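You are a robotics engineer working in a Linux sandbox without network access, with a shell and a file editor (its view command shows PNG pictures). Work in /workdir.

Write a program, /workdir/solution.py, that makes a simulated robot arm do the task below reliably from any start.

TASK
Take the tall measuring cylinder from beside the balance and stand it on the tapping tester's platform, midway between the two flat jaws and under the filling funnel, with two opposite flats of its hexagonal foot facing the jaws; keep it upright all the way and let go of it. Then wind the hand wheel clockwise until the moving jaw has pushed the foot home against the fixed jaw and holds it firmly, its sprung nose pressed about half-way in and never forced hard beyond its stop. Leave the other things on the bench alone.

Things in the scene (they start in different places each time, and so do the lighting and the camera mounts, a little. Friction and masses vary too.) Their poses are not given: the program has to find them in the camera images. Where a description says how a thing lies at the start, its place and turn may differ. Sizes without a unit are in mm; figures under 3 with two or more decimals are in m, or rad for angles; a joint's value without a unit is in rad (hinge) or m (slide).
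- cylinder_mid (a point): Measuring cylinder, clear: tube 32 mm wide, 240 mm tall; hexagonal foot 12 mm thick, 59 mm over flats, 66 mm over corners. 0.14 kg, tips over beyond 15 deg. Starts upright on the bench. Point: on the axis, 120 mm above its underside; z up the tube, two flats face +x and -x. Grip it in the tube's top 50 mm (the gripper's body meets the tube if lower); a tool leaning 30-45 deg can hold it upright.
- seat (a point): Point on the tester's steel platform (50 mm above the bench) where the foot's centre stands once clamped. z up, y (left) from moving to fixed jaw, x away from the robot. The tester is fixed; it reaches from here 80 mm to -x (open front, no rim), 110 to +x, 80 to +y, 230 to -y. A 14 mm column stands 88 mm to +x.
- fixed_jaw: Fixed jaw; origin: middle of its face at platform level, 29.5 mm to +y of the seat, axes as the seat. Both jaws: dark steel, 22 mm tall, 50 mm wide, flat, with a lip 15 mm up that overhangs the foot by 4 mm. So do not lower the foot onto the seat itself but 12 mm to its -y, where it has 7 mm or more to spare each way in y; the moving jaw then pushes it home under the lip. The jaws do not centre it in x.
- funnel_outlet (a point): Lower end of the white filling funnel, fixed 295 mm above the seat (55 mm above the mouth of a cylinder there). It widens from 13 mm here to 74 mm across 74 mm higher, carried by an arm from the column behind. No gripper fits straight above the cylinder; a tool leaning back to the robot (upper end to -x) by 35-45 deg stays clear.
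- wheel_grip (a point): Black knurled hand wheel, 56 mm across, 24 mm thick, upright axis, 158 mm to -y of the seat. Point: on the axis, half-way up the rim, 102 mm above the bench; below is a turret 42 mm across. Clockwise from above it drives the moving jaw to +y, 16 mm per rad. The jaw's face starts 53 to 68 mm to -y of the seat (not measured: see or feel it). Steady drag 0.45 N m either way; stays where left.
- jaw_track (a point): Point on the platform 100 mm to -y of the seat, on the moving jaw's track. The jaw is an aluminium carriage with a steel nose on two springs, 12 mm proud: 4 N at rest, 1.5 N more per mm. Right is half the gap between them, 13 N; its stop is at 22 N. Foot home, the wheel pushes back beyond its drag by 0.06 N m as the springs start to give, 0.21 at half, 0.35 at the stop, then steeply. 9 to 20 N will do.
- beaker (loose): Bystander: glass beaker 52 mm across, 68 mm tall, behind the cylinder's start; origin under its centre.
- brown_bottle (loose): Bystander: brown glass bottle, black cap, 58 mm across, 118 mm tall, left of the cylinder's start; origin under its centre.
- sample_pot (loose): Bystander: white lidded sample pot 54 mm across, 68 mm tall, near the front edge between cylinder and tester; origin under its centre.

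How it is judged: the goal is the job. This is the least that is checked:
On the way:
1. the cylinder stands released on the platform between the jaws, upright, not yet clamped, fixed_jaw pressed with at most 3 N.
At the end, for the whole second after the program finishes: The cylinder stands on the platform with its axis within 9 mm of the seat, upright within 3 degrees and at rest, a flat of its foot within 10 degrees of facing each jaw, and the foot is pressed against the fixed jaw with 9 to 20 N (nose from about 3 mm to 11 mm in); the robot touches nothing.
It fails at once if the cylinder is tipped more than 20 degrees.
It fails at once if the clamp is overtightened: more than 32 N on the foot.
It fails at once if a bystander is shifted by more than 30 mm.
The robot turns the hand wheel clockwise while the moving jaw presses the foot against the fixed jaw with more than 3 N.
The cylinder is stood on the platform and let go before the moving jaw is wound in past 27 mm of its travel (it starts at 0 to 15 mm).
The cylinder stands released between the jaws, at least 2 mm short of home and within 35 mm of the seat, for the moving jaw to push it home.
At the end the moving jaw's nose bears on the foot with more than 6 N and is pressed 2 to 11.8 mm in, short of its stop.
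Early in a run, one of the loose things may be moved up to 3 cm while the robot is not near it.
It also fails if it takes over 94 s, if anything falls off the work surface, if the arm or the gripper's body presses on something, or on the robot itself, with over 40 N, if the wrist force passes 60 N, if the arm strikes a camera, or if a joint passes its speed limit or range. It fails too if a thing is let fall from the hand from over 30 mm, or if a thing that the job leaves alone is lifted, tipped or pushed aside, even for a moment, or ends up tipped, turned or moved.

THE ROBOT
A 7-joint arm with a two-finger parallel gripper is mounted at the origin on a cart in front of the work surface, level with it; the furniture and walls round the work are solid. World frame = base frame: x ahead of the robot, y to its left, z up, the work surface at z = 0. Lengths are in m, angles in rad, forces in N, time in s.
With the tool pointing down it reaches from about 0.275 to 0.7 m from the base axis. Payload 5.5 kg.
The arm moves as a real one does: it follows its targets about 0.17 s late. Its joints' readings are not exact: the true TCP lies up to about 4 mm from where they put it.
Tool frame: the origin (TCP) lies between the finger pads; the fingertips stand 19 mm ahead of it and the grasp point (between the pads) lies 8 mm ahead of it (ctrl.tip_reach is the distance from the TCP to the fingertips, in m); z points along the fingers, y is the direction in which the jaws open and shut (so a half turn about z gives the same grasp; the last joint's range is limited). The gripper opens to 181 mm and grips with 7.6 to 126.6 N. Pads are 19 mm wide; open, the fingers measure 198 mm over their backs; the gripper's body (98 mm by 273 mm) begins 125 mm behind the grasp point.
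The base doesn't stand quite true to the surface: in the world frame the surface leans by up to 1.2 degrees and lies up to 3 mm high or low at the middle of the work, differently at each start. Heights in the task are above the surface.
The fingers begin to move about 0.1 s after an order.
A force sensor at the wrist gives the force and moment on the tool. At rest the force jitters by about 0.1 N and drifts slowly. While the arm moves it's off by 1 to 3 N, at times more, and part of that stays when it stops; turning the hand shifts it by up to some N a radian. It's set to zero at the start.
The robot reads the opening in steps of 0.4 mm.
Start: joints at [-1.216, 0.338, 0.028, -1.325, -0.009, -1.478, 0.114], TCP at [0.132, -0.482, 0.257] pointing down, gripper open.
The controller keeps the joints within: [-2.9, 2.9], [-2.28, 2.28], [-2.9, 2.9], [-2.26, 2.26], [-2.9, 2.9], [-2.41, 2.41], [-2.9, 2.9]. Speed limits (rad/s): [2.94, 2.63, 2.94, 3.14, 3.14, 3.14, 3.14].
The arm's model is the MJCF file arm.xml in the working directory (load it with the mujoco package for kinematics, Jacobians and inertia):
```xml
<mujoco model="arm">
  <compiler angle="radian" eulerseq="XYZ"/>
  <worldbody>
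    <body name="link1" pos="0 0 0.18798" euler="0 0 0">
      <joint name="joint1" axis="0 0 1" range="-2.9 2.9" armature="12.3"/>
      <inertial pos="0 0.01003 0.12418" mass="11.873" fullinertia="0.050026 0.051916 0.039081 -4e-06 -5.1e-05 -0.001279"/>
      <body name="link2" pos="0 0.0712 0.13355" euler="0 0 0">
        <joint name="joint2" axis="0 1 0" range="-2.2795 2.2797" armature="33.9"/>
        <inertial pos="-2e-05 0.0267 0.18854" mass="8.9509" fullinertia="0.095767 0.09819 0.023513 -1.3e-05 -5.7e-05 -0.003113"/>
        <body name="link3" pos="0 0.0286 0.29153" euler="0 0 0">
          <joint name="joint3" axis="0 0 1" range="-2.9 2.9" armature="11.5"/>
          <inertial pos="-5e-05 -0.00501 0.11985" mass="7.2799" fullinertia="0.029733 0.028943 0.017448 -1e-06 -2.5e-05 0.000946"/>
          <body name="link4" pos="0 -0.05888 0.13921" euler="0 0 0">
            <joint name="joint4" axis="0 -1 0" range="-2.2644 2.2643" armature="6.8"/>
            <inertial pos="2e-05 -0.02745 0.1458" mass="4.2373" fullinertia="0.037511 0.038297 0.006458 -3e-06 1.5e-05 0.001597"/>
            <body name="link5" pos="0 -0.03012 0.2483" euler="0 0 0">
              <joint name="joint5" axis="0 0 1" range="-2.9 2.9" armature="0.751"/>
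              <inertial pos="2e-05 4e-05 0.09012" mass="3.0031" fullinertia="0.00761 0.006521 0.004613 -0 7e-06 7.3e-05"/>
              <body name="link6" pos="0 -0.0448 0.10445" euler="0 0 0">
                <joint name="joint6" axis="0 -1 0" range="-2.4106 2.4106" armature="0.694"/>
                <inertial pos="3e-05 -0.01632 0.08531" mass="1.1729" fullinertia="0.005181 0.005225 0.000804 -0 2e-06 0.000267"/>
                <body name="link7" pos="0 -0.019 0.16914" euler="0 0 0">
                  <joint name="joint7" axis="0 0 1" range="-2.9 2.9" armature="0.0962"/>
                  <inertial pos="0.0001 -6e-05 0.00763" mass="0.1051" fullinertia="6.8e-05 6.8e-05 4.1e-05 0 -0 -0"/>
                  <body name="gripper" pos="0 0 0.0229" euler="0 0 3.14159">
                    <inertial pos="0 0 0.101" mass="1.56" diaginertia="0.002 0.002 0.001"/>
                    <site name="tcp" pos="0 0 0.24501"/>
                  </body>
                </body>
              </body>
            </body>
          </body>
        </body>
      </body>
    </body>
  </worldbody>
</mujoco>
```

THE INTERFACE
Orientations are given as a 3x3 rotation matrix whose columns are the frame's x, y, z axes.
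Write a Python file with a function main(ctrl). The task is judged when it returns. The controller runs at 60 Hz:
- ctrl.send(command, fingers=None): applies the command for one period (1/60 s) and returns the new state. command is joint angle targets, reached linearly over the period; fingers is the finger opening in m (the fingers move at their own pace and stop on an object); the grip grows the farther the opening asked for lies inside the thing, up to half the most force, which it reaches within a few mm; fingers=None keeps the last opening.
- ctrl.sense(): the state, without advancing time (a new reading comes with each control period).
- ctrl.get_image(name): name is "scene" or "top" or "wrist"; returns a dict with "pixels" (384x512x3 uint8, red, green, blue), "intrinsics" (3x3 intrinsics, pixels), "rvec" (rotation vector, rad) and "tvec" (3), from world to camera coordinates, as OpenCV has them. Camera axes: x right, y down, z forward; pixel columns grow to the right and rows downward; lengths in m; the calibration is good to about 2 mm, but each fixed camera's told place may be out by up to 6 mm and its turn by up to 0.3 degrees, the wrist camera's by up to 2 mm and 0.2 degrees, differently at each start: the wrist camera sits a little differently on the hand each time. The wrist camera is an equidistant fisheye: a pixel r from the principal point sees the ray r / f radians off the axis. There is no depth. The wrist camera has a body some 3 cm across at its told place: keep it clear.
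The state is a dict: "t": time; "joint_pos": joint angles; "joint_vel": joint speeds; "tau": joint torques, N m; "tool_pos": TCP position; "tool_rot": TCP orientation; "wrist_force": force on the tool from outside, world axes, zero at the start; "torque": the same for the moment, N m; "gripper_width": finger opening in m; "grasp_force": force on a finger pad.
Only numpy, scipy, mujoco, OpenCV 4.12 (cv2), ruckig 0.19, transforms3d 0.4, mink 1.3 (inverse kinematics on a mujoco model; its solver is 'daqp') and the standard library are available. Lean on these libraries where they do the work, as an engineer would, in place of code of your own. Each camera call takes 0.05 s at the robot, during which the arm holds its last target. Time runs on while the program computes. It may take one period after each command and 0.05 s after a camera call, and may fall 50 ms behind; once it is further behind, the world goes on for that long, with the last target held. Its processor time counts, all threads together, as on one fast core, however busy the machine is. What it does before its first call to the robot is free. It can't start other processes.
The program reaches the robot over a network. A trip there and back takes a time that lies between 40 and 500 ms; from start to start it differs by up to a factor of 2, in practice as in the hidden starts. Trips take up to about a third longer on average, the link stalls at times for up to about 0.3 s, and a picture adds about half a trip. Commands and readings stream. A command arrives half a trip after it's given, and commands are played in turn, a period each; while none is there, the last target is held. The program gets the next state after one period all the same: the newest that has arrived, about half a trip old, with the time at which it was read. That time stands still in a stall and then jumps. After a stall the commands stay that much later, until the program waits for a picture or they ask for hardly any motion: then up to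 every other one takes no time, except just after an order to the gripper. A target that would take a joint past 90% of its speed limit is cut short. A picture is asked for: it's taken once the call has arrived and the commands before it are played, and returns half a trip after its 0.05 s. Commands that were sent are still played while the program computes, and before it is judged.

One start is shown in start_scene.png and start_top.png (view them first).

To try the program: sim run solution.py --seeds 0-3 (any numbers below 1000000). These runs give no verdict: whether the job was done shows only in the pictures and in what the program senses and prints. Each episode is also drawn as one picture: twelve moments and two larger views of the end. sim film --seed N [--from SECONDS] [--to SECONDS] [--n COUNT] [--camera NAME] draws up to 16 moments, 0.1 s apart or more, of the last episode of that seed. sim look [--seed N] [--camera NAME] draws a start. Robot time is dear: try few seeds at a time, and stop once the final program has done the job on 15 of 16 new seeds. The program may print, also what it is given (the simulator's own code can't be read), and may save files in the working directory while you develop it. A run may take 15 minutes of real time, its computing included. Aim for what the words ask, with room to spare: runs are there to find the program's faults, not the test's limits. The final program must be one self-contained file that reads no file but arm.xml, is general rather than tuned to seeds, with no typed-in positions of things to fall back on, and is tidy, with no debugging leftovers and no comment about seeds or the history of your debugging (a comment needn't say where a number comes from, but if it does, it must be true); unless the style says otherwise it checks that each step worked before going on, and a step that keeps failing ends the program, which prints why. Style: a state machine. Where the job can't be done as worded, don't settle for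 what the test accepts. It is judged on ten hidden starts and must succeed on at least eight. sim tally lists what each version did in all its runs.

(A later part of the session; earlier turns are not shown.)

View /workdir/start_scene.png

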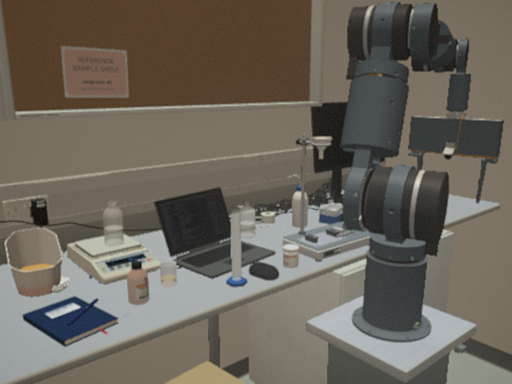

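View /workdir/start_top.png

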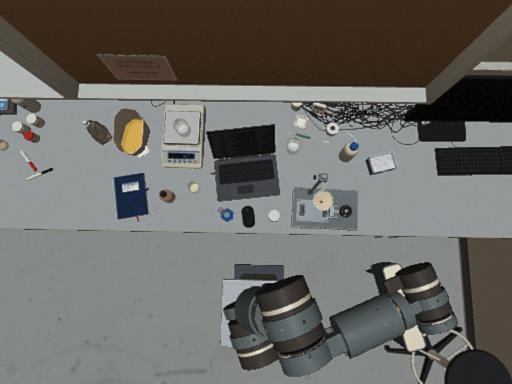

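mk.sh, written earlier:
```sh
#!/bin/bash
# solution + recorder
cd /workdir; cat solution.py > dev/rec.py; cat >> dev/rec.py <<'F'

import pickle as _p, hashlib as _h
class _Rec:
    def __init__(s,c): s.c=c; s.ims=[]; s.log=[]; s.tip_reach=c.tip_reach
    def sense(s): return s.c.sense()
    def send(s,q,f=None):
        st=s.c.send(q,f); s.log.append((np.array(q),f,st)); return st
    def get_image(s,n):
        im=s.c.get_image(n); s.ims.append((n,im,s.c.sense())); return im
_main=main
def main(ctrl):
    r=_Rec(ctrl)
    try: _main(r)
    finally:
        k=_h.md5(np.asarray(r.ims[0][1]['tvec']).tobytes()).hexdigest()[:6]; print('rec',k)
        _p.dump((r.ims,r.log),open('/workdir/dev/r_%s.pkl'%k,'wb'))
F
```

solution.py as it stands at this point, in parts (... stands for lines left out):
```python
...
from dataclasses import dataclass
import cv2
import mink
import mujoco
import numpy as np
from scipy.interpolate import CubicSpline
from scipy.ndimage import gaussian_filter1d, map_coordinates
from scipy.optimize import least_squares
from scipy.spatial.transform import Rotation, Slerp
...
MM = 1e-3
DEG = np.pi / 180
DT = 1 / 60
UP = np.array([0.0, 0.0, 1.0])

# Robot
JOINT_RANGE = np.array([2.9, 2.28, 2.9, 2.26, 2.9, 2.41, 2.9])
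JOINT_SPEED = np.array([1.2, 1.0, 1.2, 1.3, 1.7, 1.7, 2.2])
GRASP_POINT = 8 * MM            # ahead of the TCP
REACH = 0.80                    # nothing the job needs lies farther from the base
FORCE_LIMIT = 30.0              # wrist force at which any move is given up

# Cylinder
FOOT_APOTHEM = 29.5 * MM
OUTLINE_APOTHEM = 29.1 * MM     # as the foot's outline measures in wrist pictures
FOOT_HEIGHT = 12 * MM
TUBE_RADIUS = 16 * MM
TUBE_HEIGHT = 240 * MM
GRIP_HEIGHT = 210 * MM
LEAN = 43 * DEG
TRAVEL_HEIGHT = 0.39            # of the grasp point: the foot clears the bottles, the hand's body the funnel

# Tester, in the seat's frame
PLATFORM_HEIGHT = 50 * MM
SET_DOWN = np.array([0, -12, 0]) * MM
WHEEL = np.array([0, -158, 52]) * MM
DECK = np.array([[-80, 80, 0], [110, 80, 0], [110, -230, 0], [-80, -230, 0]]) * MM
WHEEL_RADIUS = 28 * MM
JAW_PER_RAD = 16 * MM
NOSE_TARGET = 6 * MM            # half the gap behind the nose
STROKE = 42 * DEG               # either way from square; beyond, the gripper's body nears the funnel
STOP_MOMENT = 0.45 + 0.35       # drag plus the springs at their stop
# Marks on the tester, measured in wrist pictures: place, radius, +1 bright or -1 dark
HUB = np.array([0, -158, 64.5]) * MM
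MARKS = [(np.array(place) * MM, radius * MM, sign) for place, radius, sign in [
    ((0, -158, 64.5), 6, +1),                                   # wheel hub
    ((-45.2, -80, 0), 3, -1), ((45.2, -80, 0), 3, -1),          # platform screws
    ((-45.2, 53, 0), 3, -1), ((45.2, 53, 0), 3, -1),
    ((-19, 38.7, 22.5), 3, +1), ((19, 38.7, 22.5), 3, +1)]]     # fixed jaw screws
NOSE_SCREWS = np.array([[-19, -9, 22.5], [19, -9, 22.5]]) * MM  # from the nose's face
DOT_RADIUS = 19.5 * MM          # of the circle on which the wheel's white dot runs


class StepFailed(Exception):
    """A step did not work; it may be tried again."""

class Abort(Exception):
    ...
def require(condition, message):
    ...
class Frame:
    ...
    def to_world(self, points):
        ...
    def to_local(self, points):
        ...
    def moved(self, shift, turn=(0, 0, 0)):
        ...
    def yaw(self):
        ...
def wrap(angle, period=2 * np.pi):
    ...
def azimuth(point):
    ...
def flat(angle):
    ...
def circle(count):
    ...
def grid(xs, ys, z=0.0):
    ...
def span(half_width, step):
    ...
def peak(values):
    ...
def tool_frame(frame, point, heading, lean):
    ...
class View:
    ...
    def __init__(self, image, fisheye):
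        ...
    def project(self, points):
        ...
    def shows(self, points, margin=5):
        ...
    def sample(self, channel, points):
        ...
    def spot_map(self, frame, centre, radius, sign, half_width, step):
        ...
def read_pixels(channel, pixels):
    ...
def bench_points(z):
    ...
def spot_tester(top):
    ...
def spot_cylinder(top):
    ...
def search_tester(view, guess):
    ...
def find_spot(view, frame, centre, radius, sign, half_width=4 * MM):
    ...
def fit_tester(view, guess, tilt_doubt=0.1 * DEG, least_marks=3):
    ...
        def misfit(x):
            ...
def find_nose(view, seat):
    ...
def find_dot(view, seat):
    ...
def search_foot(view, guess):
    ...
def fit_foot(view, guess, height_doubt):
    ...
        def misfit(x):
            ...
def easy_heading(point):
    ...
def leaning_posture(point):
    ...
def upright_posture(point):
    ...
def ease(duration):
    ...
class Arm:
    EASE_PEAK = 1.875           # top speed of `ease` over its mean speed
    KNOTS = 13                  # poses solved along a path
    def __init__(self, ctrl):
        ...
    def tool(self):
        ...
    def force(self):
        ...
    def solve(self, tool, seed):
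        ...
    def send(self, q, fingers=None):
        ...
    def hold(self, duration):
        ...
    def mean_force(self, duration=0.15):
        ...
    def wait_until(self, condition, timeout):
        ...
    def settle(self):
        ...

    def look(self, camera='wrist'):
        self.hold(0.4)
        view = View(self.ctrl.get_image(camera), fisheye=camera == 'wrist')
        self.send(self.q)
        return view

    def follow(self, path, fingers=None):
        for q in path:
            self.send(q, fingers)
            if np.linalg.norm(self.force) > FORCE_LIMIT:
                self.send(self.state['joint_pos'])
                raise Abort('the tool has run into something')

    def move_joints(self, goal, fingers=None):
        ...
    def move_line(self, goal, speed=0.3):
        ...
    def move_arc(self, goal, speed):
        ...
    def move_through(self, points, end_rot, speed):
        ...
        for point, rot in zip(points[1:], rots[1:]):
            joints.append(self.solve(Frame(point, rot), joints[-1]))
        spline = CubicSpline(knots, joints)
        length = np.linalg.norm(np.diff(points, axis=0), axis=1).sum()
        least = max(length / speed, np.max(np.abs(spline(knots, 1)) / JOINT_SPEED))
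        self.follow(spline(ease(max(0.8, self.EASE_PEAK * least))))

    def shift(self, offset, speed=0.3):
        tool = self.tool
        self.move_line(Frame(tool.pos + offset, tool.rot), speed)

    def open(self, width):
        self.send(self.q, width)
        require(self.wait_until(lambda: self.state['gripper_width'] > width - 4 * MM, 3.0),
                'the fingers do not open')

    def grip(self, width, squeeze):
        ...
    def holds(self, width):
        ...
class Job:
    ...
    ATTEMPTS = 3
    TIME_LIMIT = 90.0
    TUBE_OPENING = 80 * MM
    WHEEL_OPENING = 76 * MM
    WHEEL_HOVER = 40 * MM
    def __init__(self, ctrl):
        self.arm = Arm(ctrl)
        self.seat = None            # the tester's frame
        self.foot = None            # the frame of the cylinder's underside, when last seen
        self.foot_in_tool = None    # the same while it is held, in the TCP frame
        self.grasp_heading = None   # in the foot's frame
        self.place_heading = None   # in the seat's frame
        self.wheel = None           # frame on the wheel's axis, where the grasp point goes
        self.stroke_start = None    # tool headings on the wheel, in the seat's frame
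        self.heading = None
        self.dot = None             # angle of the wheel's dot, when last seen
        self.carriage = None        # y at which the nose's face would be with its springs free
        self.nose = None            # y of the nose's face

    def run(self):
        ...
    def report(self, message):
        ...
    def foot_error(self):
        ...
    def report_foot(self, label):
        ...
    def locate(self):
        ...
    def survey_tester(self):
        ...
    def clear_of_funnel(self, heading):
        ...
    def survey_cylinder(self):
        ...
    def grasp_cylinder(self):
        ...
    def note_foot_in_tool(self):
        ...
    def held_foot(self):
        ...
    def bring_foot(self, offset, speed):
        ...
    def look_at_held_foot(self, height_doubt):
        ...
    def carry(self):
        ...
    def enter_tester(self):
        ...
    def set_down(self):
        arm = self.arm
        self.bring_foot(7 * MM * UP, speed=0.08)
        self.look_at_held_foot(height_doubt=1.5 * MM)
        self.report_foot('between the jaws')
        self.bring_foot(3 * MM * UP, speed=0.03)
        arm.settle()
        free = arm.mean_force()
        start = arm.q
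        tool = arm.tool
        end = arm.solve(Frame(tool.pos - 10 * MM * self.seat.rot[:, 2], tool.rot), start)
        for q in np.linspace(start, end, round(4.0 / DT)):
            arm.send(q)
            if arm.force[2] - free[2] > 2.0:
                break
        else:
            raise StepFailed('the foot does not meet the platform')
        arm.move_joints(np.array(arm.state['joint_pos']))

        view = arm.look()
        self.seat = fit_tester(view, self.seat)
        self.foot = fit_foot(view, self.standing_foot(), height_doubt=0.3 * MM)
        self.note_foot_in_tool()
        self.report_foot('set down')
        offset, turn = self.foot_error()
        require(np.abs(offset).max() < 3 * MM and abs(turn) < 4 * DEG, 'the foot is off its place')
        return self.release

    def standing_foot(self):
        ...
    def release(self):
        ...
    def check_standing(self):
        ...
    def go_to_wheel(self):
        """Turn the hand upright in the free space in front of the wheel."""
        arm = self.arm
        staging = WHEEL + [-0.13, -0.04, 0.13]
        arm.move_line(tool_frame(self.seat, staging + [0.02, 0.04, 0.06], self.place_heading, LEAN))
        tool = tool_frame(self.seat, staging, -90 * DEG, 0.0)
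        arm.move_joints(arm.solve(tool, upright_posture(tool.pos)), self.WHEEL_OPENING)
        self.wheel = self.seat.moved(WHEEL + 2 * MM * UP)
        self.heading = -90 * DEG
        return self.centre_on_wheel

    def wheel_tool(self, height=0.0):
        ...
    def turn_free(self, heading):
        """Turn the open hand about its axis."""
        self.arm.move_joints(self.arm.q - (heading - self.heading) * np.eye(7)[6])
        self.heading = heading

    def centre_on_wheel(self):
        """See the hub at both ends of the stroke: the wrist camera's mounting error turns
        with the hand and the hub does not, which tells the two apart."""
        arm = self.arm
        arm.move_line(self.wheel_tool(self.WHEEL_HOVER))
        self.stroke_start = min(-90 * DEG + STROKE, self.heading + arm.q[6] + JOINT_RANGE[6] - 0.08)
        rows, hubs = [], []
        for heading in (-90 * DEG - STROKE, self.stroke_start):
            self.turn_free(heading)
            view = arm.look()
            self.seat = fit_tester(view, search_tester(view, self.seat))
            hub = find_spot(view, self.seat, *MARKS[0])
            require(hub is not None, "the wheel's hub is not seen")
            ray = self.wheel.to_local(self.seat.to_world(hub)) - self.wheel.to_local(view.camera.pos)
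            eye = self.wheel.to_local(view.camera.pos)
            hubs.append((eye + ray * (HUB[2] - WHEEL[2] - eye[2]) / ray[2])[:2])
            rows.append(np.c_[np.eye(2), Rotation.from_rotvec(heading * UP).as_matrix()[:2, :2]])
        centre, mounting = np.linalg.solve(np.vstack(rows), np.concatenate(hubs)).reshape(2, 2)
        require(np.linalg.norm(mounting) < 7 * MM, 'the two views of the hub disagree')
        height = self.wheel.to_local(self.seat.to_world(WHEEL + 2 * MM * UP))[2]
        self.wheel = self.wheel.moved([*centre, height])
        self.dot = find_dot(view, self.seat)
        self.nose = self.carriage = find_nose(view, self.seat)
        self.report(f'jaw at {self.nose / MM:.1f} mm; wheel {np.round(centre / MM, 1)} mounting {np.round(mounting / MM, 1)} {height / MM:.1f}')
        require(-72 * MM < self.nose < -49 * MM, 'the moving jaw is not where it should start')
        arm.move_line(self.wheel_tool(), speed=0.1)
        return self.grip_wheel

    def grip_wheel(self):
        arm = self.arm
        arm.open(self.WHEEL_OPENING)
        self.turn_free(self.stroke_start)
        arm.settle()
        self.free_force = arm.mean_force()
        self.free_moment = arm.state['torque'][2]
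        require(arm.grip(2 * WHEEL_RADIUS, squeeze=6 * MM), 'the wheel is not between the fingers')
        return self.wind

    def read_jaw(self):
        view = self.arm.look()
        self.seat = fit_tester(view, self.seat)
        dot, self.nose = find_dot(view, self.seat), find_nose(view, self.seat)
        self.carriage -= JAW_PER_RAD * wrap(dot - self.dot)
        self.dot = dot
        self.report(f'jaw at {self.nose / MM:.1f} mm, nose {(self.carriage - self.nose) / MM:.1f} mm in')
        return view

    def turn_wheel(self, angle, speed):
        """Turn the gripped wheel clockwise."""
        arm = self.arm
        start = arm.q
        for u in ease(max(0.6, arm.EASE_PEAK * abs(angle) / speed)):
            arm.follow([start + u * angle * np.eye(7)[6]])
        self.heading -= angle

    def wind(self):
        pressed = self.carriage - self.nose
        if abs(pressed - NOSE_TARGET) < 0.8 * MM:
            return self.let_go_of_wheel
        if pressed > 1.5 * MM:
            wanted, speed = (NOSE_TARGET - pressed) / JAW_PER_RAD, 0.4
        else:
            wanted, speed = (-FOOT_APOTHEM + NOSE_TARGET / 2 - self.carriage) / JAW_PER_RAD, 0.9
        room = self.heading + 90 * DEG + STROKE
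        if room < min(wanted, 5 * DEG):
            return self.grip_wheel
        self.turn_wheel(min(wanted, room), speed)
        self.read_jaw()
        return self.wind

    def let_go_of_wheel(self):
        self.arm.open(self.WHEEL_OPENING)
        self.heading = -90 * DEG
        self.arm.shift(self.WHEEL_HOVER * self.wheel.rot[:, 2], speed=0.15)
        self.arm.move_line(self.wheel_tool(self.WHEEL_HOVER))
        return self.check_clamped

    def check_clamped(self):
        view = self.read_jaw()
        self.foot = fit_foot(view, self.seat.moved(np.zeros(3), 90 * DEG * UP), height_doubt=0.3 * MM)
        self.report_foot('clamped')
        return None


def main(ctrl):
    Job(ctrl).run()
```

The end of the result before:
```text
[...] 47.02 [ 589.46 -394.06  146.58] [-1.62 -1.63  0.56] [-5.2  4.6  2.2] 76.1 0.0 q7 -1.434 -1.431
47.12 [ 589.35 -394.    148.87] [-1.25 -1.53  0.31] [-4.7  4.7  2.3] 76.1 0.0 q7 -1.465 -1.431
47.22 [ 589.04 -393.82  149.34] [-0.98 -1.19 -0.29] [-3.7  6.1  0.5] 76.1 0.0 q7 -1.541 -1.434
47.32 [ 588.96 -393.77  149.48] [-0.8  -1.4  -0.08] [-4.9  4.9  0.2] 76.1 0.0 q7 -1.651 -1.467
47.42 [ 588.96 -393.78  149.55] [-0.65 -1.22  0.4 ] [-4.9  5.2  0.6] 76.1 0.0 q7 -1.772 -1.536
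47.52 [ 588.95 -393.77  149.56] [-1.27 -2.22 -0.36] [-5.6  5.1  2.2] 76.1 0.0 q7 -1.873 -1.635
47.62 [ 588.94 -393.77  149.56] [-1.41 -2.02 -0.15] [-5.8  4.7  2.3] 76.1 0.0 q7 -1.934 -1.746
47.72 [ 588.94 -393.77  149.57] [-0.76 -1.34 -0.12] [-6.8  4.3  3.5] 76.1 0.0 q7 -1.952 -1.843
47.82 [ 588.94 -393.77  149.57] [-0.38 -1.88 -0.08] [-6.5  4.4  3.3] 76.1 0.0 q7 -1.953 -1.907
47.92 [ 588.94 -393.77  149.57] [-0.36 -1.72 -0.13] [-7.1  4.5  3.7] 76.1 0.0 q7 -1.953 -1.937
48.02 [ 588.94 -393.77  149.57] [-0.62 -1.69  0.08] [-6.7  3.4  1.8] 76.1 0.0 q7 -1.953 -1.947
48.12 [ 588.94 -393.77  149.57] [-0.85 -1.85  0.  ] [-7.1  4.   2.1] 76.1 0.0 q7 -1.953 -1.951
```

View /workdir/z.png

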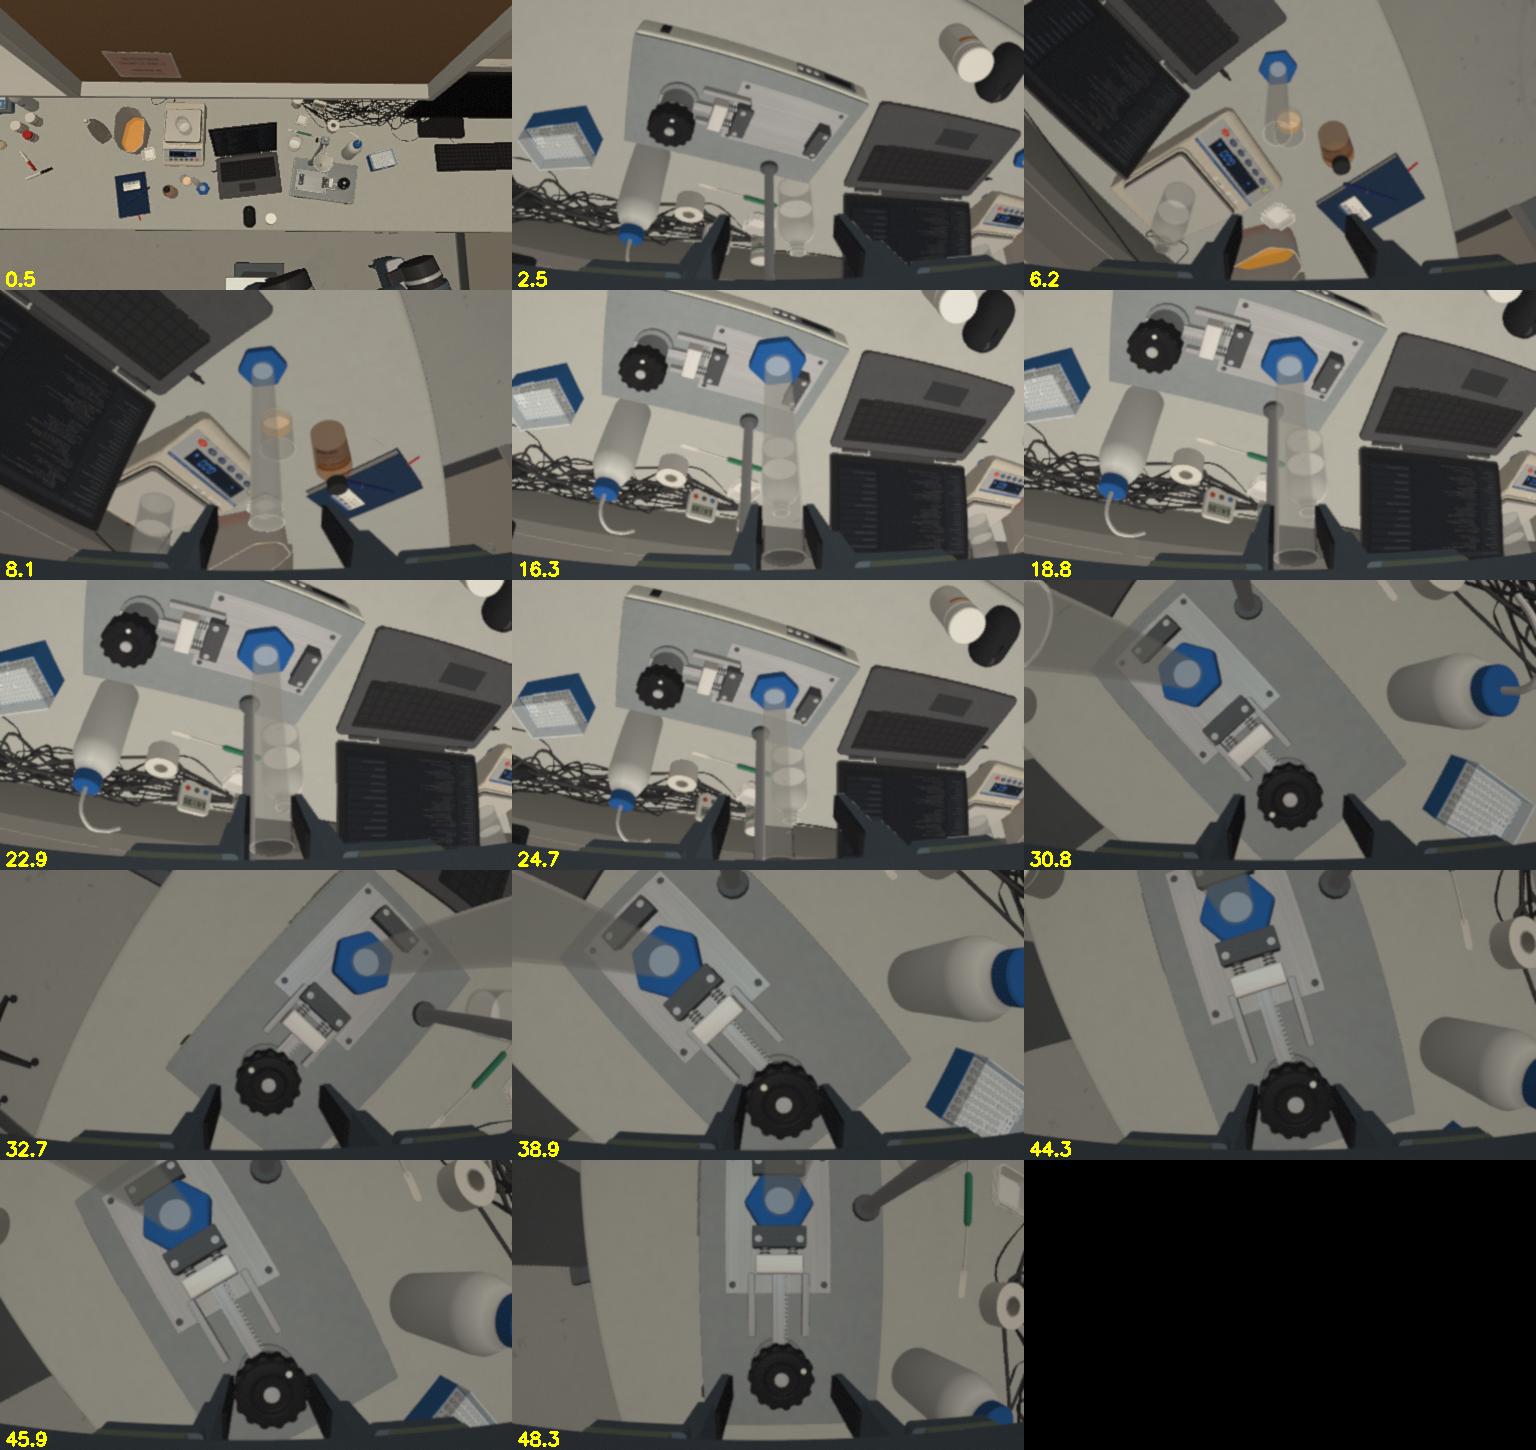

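```bash
cd /workdir; python - <<'E'
s=open('solution.py').read()
def rep(a,b):
    global s
    assert s.count(a)==1,a
    s=s.replace(a,b)
rep("FORCE_LIMIT = 30.0 ","FORCE_LIMIT = 38.0 ")
rep("[[-19, -9, 22.5], [19, -9, 22.5]]) * MM  # from the nose's face","[[-19, -8.5, 22.5], [19, -8.5, 22.5]]) * MM      # from the nose's face")
rep("        for q in np.linspace(start, end, round(4.0 / DT)):\n","        for q in [*np.linspace(start, end, round(4.0 / DT)), *[end] * round(1.0 / DT)]:\n")
rep("        self.nose = None            # y of the nose's face\n","""        self.nose = None            # y of the nose's face
        self.free_moment = None     # wrist moment about the vertical with the hand open
""")
rep("""; wheel {np.round(centre / MM, 1)} mounting {np.round(mounting / MM, 1)} {height / MM:.1f}')""","')")
rep("""        arm.move_line(self.wheel_tool(), speed=0.1)
        return self.grip_wheel
""","""        return self.grip_wheel
""")
rep("""            ray = self.wheel.to_local(self.seat.to_world(hub)) - self.wheel.to_local(view.camera.pos)
            eye = self.wheel.to_local(view.camera.pos)
            hubs.append((eye + ray * (HUB[2] - WHEEL[2] - eye[2]) / ray[2])[:2])
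""","""            eye = self.wheel.to_local(view.camera.pos)
            ray = self.wheel.to_local(self.seat.to_world(hub)) - eye
            hubs.append((eye + ray * (HUB[2] - WHEEL[2] - eye[2]) / ray[2])[:2])
""")
rep("WHEEL = np.array([0, -158, 52]) * MM","WHEEL = np.array([0, -158, 54]) * MM     # where it is gripped: just above the middle of its rim")
rep("self.seat.moved(WHEEL + 2 * MM * UP)","self.seat.moved(WHEEL)")
rep("self.seat.to_world(WHEEL + 2 * MM * UP)","self.seat.to_world(WHEEL)")
a=s.index("    def grip_wheel"); b=s.index("def main(ctrl)")
s=s[:a]+'''    def grip_wheel(self):
        arm = self.arm
        arm.open(self.WHEEL_OPENING)
        if self.heading != self.stroke_start:
            self.turn_free(self.stroke_start)
        if np.linalg.norm(arm.tool.pos - self.wheel_tool().pos) > 1 * MM:
            arm.move_line(self.wheel_tool(), speed=0.08)
        arm.settle()
        free_force = arm.mean_force()
        self.free_moment = arm.state['torque'][2]
        require(arm.grip(2 * WHEEL_RADIUS, squeeze=6 * MM), 'the wheel is not between the fingers')
        for _ in range(2):
            side_load = ((arm.mean_force() - free_force) @ self.wheel.rot) * [1, 1, 0]
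            if np.linalg.norm(side_load) < 12.0:
                break
            self.wheel = self.wheel.moved(side_load / ARM_STIFFNESS)
            arm.move_line(self.wheel_tool())
            arm.settle()
        return self.wind

    @property
    def pressed(self):
        """How far the nose is pressed in."""
        return self.carriage - self.nose

    def wind(self):
        """Turn to half the wanted compression at first and, once the springs are seen to give,
        the rest of the way."""
        arm = self.arm
        if self.pressed > 1.5 * MM:
            wanted, speed = (NOSE_TARGET - self.pressed) / JAW_PER_RAD, 0.4
        else:
            wanted, speed = (-FOOT_APOTHEM + NOSE_TARGET / 2 - self.carriage) / JAW_PER_RAD, 0.9
        room = self.heading + 90 * DEG + STROKE
        if room < min(wanted, 5 * DEG):
            return self.grip_wheel
        angle = min(wanted, room)
        start = arm.q
        for u in ease(max(0.6, arm.EASE_PEAK * abs(angle) / speed)):
            arm.follow([start + u * angle * LAST_JOINT])
            if angle > 0 and arm.state['torque'][2] - self.free_moment > STOP_MOMENT:
                arm.move_joints(start + (arm.state['joint_pos'][6] - start[6]) * LAST_JOINT)
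                self.jams += 1
                break
        self.heading -= arm.q[6] - start[6]
        return self.check_jaw

    def read_jaw(self):
        view = self.arm.look()
        self.seat = fit_tester(view, self.seat)
        dot, self.nose = find_dot(view, self.seat), find_nose(view, self.seat)
        self.carriage -= JAW_PER_RAD * wrap(dot - self.dot)
        self.dot = dot
        self.report(f'jaw at {self.nose / MM:.1f} mm, nose {self.pressed / MM:.1f} mm in')
        require(self.nose < -FOOT_APOTHEM + 3 * MM and self.pressed > -1.5 * MM,
                'the jaw is not where the wheel and the foot allow')
        return view

    def check_jaw(self):
        self.read_jaw()
        self.report(f"wheel moment {self.arm.state['torque'][2] - self.free_moment:.2f} N m")
        if abs(self.pressed - NOSE_TARGET) < 0.8 * MM:
            return self.let_go_of_wheel
        if self.jams >= self.ATTEMPTS:
            raise Abort('the wheel keeps jamming')
        return self.wind

    def let_go_of_wheel(self):
        self.arm.open(self.WHEEL_OPENING)
        self.arm.move_line(self.wheel_tool(self.WHEEL_HOVER), speed=0.08)
        return self.check_clamped

    def check_clamped(self):
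        view = self.read_jaw()
        if abs(self.pressed - NOSE_TARGET) > 2 * MM:
            return self.grip_wheel
        self.foot = fit_foot(view, self.seat.moved(np.zeros(3), 90 * DEG * UP), height_doubt=0.3 * MM)
        self.report_foot('clamped')
        offset, turn = self.foot_error()
        require(self.nose > -FOOT_APOTHEM - 1.5 * MM and abs(offset[0]) < 8 * MM and abs(turn) < 5 * DEG,
                'the foot is not home')
        self.report('done')
        return None


'''+s[b:]
rep("        self.free_moment = None ","        self.jams = 0               # turns that the moment guard has cut short\n        self.free_moment = None ")
rep("(heading - self.heading) * np.eye(7)[6]","(heading - self.heading) * LAST_JOINT")
rep("GRASP_POINT = 8","LAST_JOINT = np.eye(7)[6]\nARM_STIFFNESS = 20 / MM         # N/m sideways at the TCP, taken high so that giving way does not overshoot\nGRASP_POINT = 8")
rep('''    def shift(self, offset, speed=0.3):
        tool = self.tool
        self.move_line(Frame(tool.pos + offset, tool.rot), speed)

''','')
rep("    def follow(self, path, fingers=None):","    def follow(self, path, fingers=None):")
rep("TUBE_HEIGHT = 240 * MM\n","")
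open('solution.py','w').write(s)
E
python dev/dry.py 6 | cut -c1-200; dev/mk.sh; sim run dev/rec.py --seeds 1-4
```

View /workdir/pics/film_5_0.png

```text
{'time': (-63.383, 0), 'speed': (-2.199, 1), 'locate funnel': (0.165, 0), 'self': (0.087, 5), 'limit': (0.079, 4), 'elbowz': (0.552, 4), 'locate tcpz': (0.258, 5), 'survey_tester funnel': (0.044, 5), 
seed 1: ran (47.63 s, 0.43 s of it while the program computed)
  peaks (forces smoothed over 0.04 s; joint_speed as a share of its limit): {'wrist_N': 11.06, 'joint_speed': 0.68}
  printed:
      2.5 s  seat at [ 0.542 -0.216  0.05 ], turned 7.1 deg
      8.2 s  cylinder at [0.538 0.331 0.002]
     16.8 s  before the jaws: foot at [-49.8 -12.9  34. ] mm from the seat, turned 0.4 deg
     19.3 s  between the jaws: foot at [  0.3 -11.7   7.1] mm from the seat, turned -0.1 deg
     22.5 s  set down: foot at [  0.8 -12.2   0.1] mm from the seat, turned -0.1 deg
     24.2 s  released: foot at [  0.7 -11.9   0.1] mm from the seat, turned 0.2 deg
     32.7 s  jaw at -57.2 mm
     38.4 s  jaw at -35.5 mm, nose 0.2 mm in
     38.4 s  wheel moment 0.45 N m
     42.9 s  jaw at -29.2 mm, nose 2.9 mm in
     42.9 s  wheel moment 0.59 N m
     44.4 s  jaw at -29.2 mm, nose 5.9 mm in
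     44.4 s  wheel moment 0.66 N m
     46.2 s  jaw at -29.2 mm, nose 6.1 mm in
     46.2 s  clamped: foot at [ 0.9 -0.1  0.2] mm from the seat, turned 0.6 deg
     46.2 s  done
    rec 5980bd
seed 2: ran (49.04 s, 0.41 s of it while the program computed)
  peaks (forces smoothed over 0.04 s; joint_speed as a share of its limit): {'wrist_N': 11.76, 'joint_speed': 0.69}
  printed:
      2.5 s  seat at [ 0.615 -0.244  0.047], turned -6.9 deg
      8.2 s  cylinder at [0.458 0.386 0.005]
     17.1 s  before the jaws: foot at [-50.4 -11.3  34.6] mm from the seat, turned -0.5 deg
     19.6 s  between the jaws: foot at [  0.8 -12.2   7.1] mm from the seat, turned 0.4 deg
     23.4 s  set down: foot at [  0.2 -11.4   0. ] mm from the seat, turned 0.2 deg
     25.2 s  released: foot at [  0.2 -11.5  -0. ] mm from the seat, turned -0.2 deg
     33.3 s  jaw at -62.8 mm
     39.2 s  jaw at -39.2 mm, nose 0.2 mm in
     39.2 s  wheel moment 0.47 N m
     44.3 s  jaw at -29.0 mm, nose 3.0 mm in
     44.3 s  wheel moment 0.57 N m
     45.8 s  jaw at -29.0 mm, nose 5.9 mm in
     45.8 s  wheel moment 0.65 N m
     47.6 s  jaw at -29.0 mm, nose 5.9 mm in
     47.6 s  clamped: foot at [0.7 0.1 0.2] mm from the seat, turned 0.0 deg
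     47.6 s  done
    rec 44c14a
seed 3: ran (53.82 s, 0.42 s of it while the program computed)
  peaks (forces smoothed over 0.04 s; joint_speed as a share of its limit): {'wrist_N': 10.34, 'joint_speed': 0.69}
  printed:
      2.4 s  seat at [ 0.487 -0.252  0.045], turned 1.0 deg
      8.1 s  cylinder at [0.543 0.287 0.   ]
     16.6 s  before the jaws: foot at [-48.3 -12.   33.9] mm from the seat, turned -0.4 deg
     19.0 s  between the jaws: foot at [ -0.8 -12.    7.8] mm from the seat, turned 0.5 deg
     22.7 s  set down: foot at [  0.4 -11.8   0. ] mm from the seat, turned -0.1 deg
     24.5 s  released: foot at [  0.5 -11.7  -0. ] mm from the seat, turned -0.2 deg
     32.5 s  jaw at -68.0 mm
     38.1 s  jaw at -46.8 mm, nose 0.4 mm in
     38.1 s  wheel moment 0.46 N m
     44.1 s  jaw at -29.2 mm, nose 3.0 mm in
     44.1 s  wheel moment 0.54 N m
     45.2 s  jaw at -29.2 mm, nose 4.7 mm in
     45.2 s  wheel moment 0.58 N m
     49.4 s  jaw at -29.5 mm, nose 5.1 mm in
     49.4 s  wheel moment -0.27 N m
     50.6 s  jaw at -29.2 mm, nose 5.7 mm in
     50.6 s  wheel moment 0.64 N m
     52.4 s  jaw at -29.2 mm, nose 5.7 mm in
     52.4 s  clamped: foot at [0.4 0.1 0.1] mm from the seat, turned -0.1 deg
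     52.4 s  done
    rec d6eeaf
seed 4: ran (47.85 s, 0.47 s of it while the program computed)
  peaks (forces smoothed over 0.04 s; joint_speed as a share of its limit): {'wrist_N': 5.68, 'joint_speed': 0.69}
  printed:
      2.5 s  seat at [ 0.62  -0.236  0.05 ], turned -6.7 deg
      8.0 s  cylinder at [0.568 0.332 0.   ]
     16.5 s  before the jaws: foot at [-48.7 -11.4  32.3] mm from the seat, turned -0.1 deg
     19.0 s  between the jaws: foot at [  0.2 -11.8   8. ] mm from the seat, turned 0.7 deg
     22.7 s  set down: foot at [  0.2 -11.9   0. ] mm from the seat, turned -0.2 deg
     24.5 s  released: foot at [  0.3 -11.9   0. ] mm from the seat, turned -0.3 deg
     32.8 s  jaw at -58.0 mm
     38.7 s  jaw at -34.2 mm, nose 0.1 mm in
     38.7 s  wheel moment 0.46 N m
     43.1 s  jaw at -29.2 mm, nose 2.7 mm in
     43.1 s  wheel moment 0.58 N m
     44.6 s  jaw at -29.2 mm, nose 6.0 mm in
     44.6 s  wheel moment 0.65 N m
     46.4 s  jaw at -29.2 mm, nose 6.0 mm in
     46.4 s  clamped: foot at [1.  0.  0.1] mm from the seat, turned -0.5 deg
     46.4 s  done
    rec 26bac7
seed 1 drawn, picture: /workdir/pics/film_9_1.png
seed 2 drawn, picture: /workdir/pics/film_9_2.png
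seed 3 drawn, picture: /workdir/pics/film_9_3.png
seed 4 drawn, picture: /workdir/pics/film_9_4.png
4 run
```

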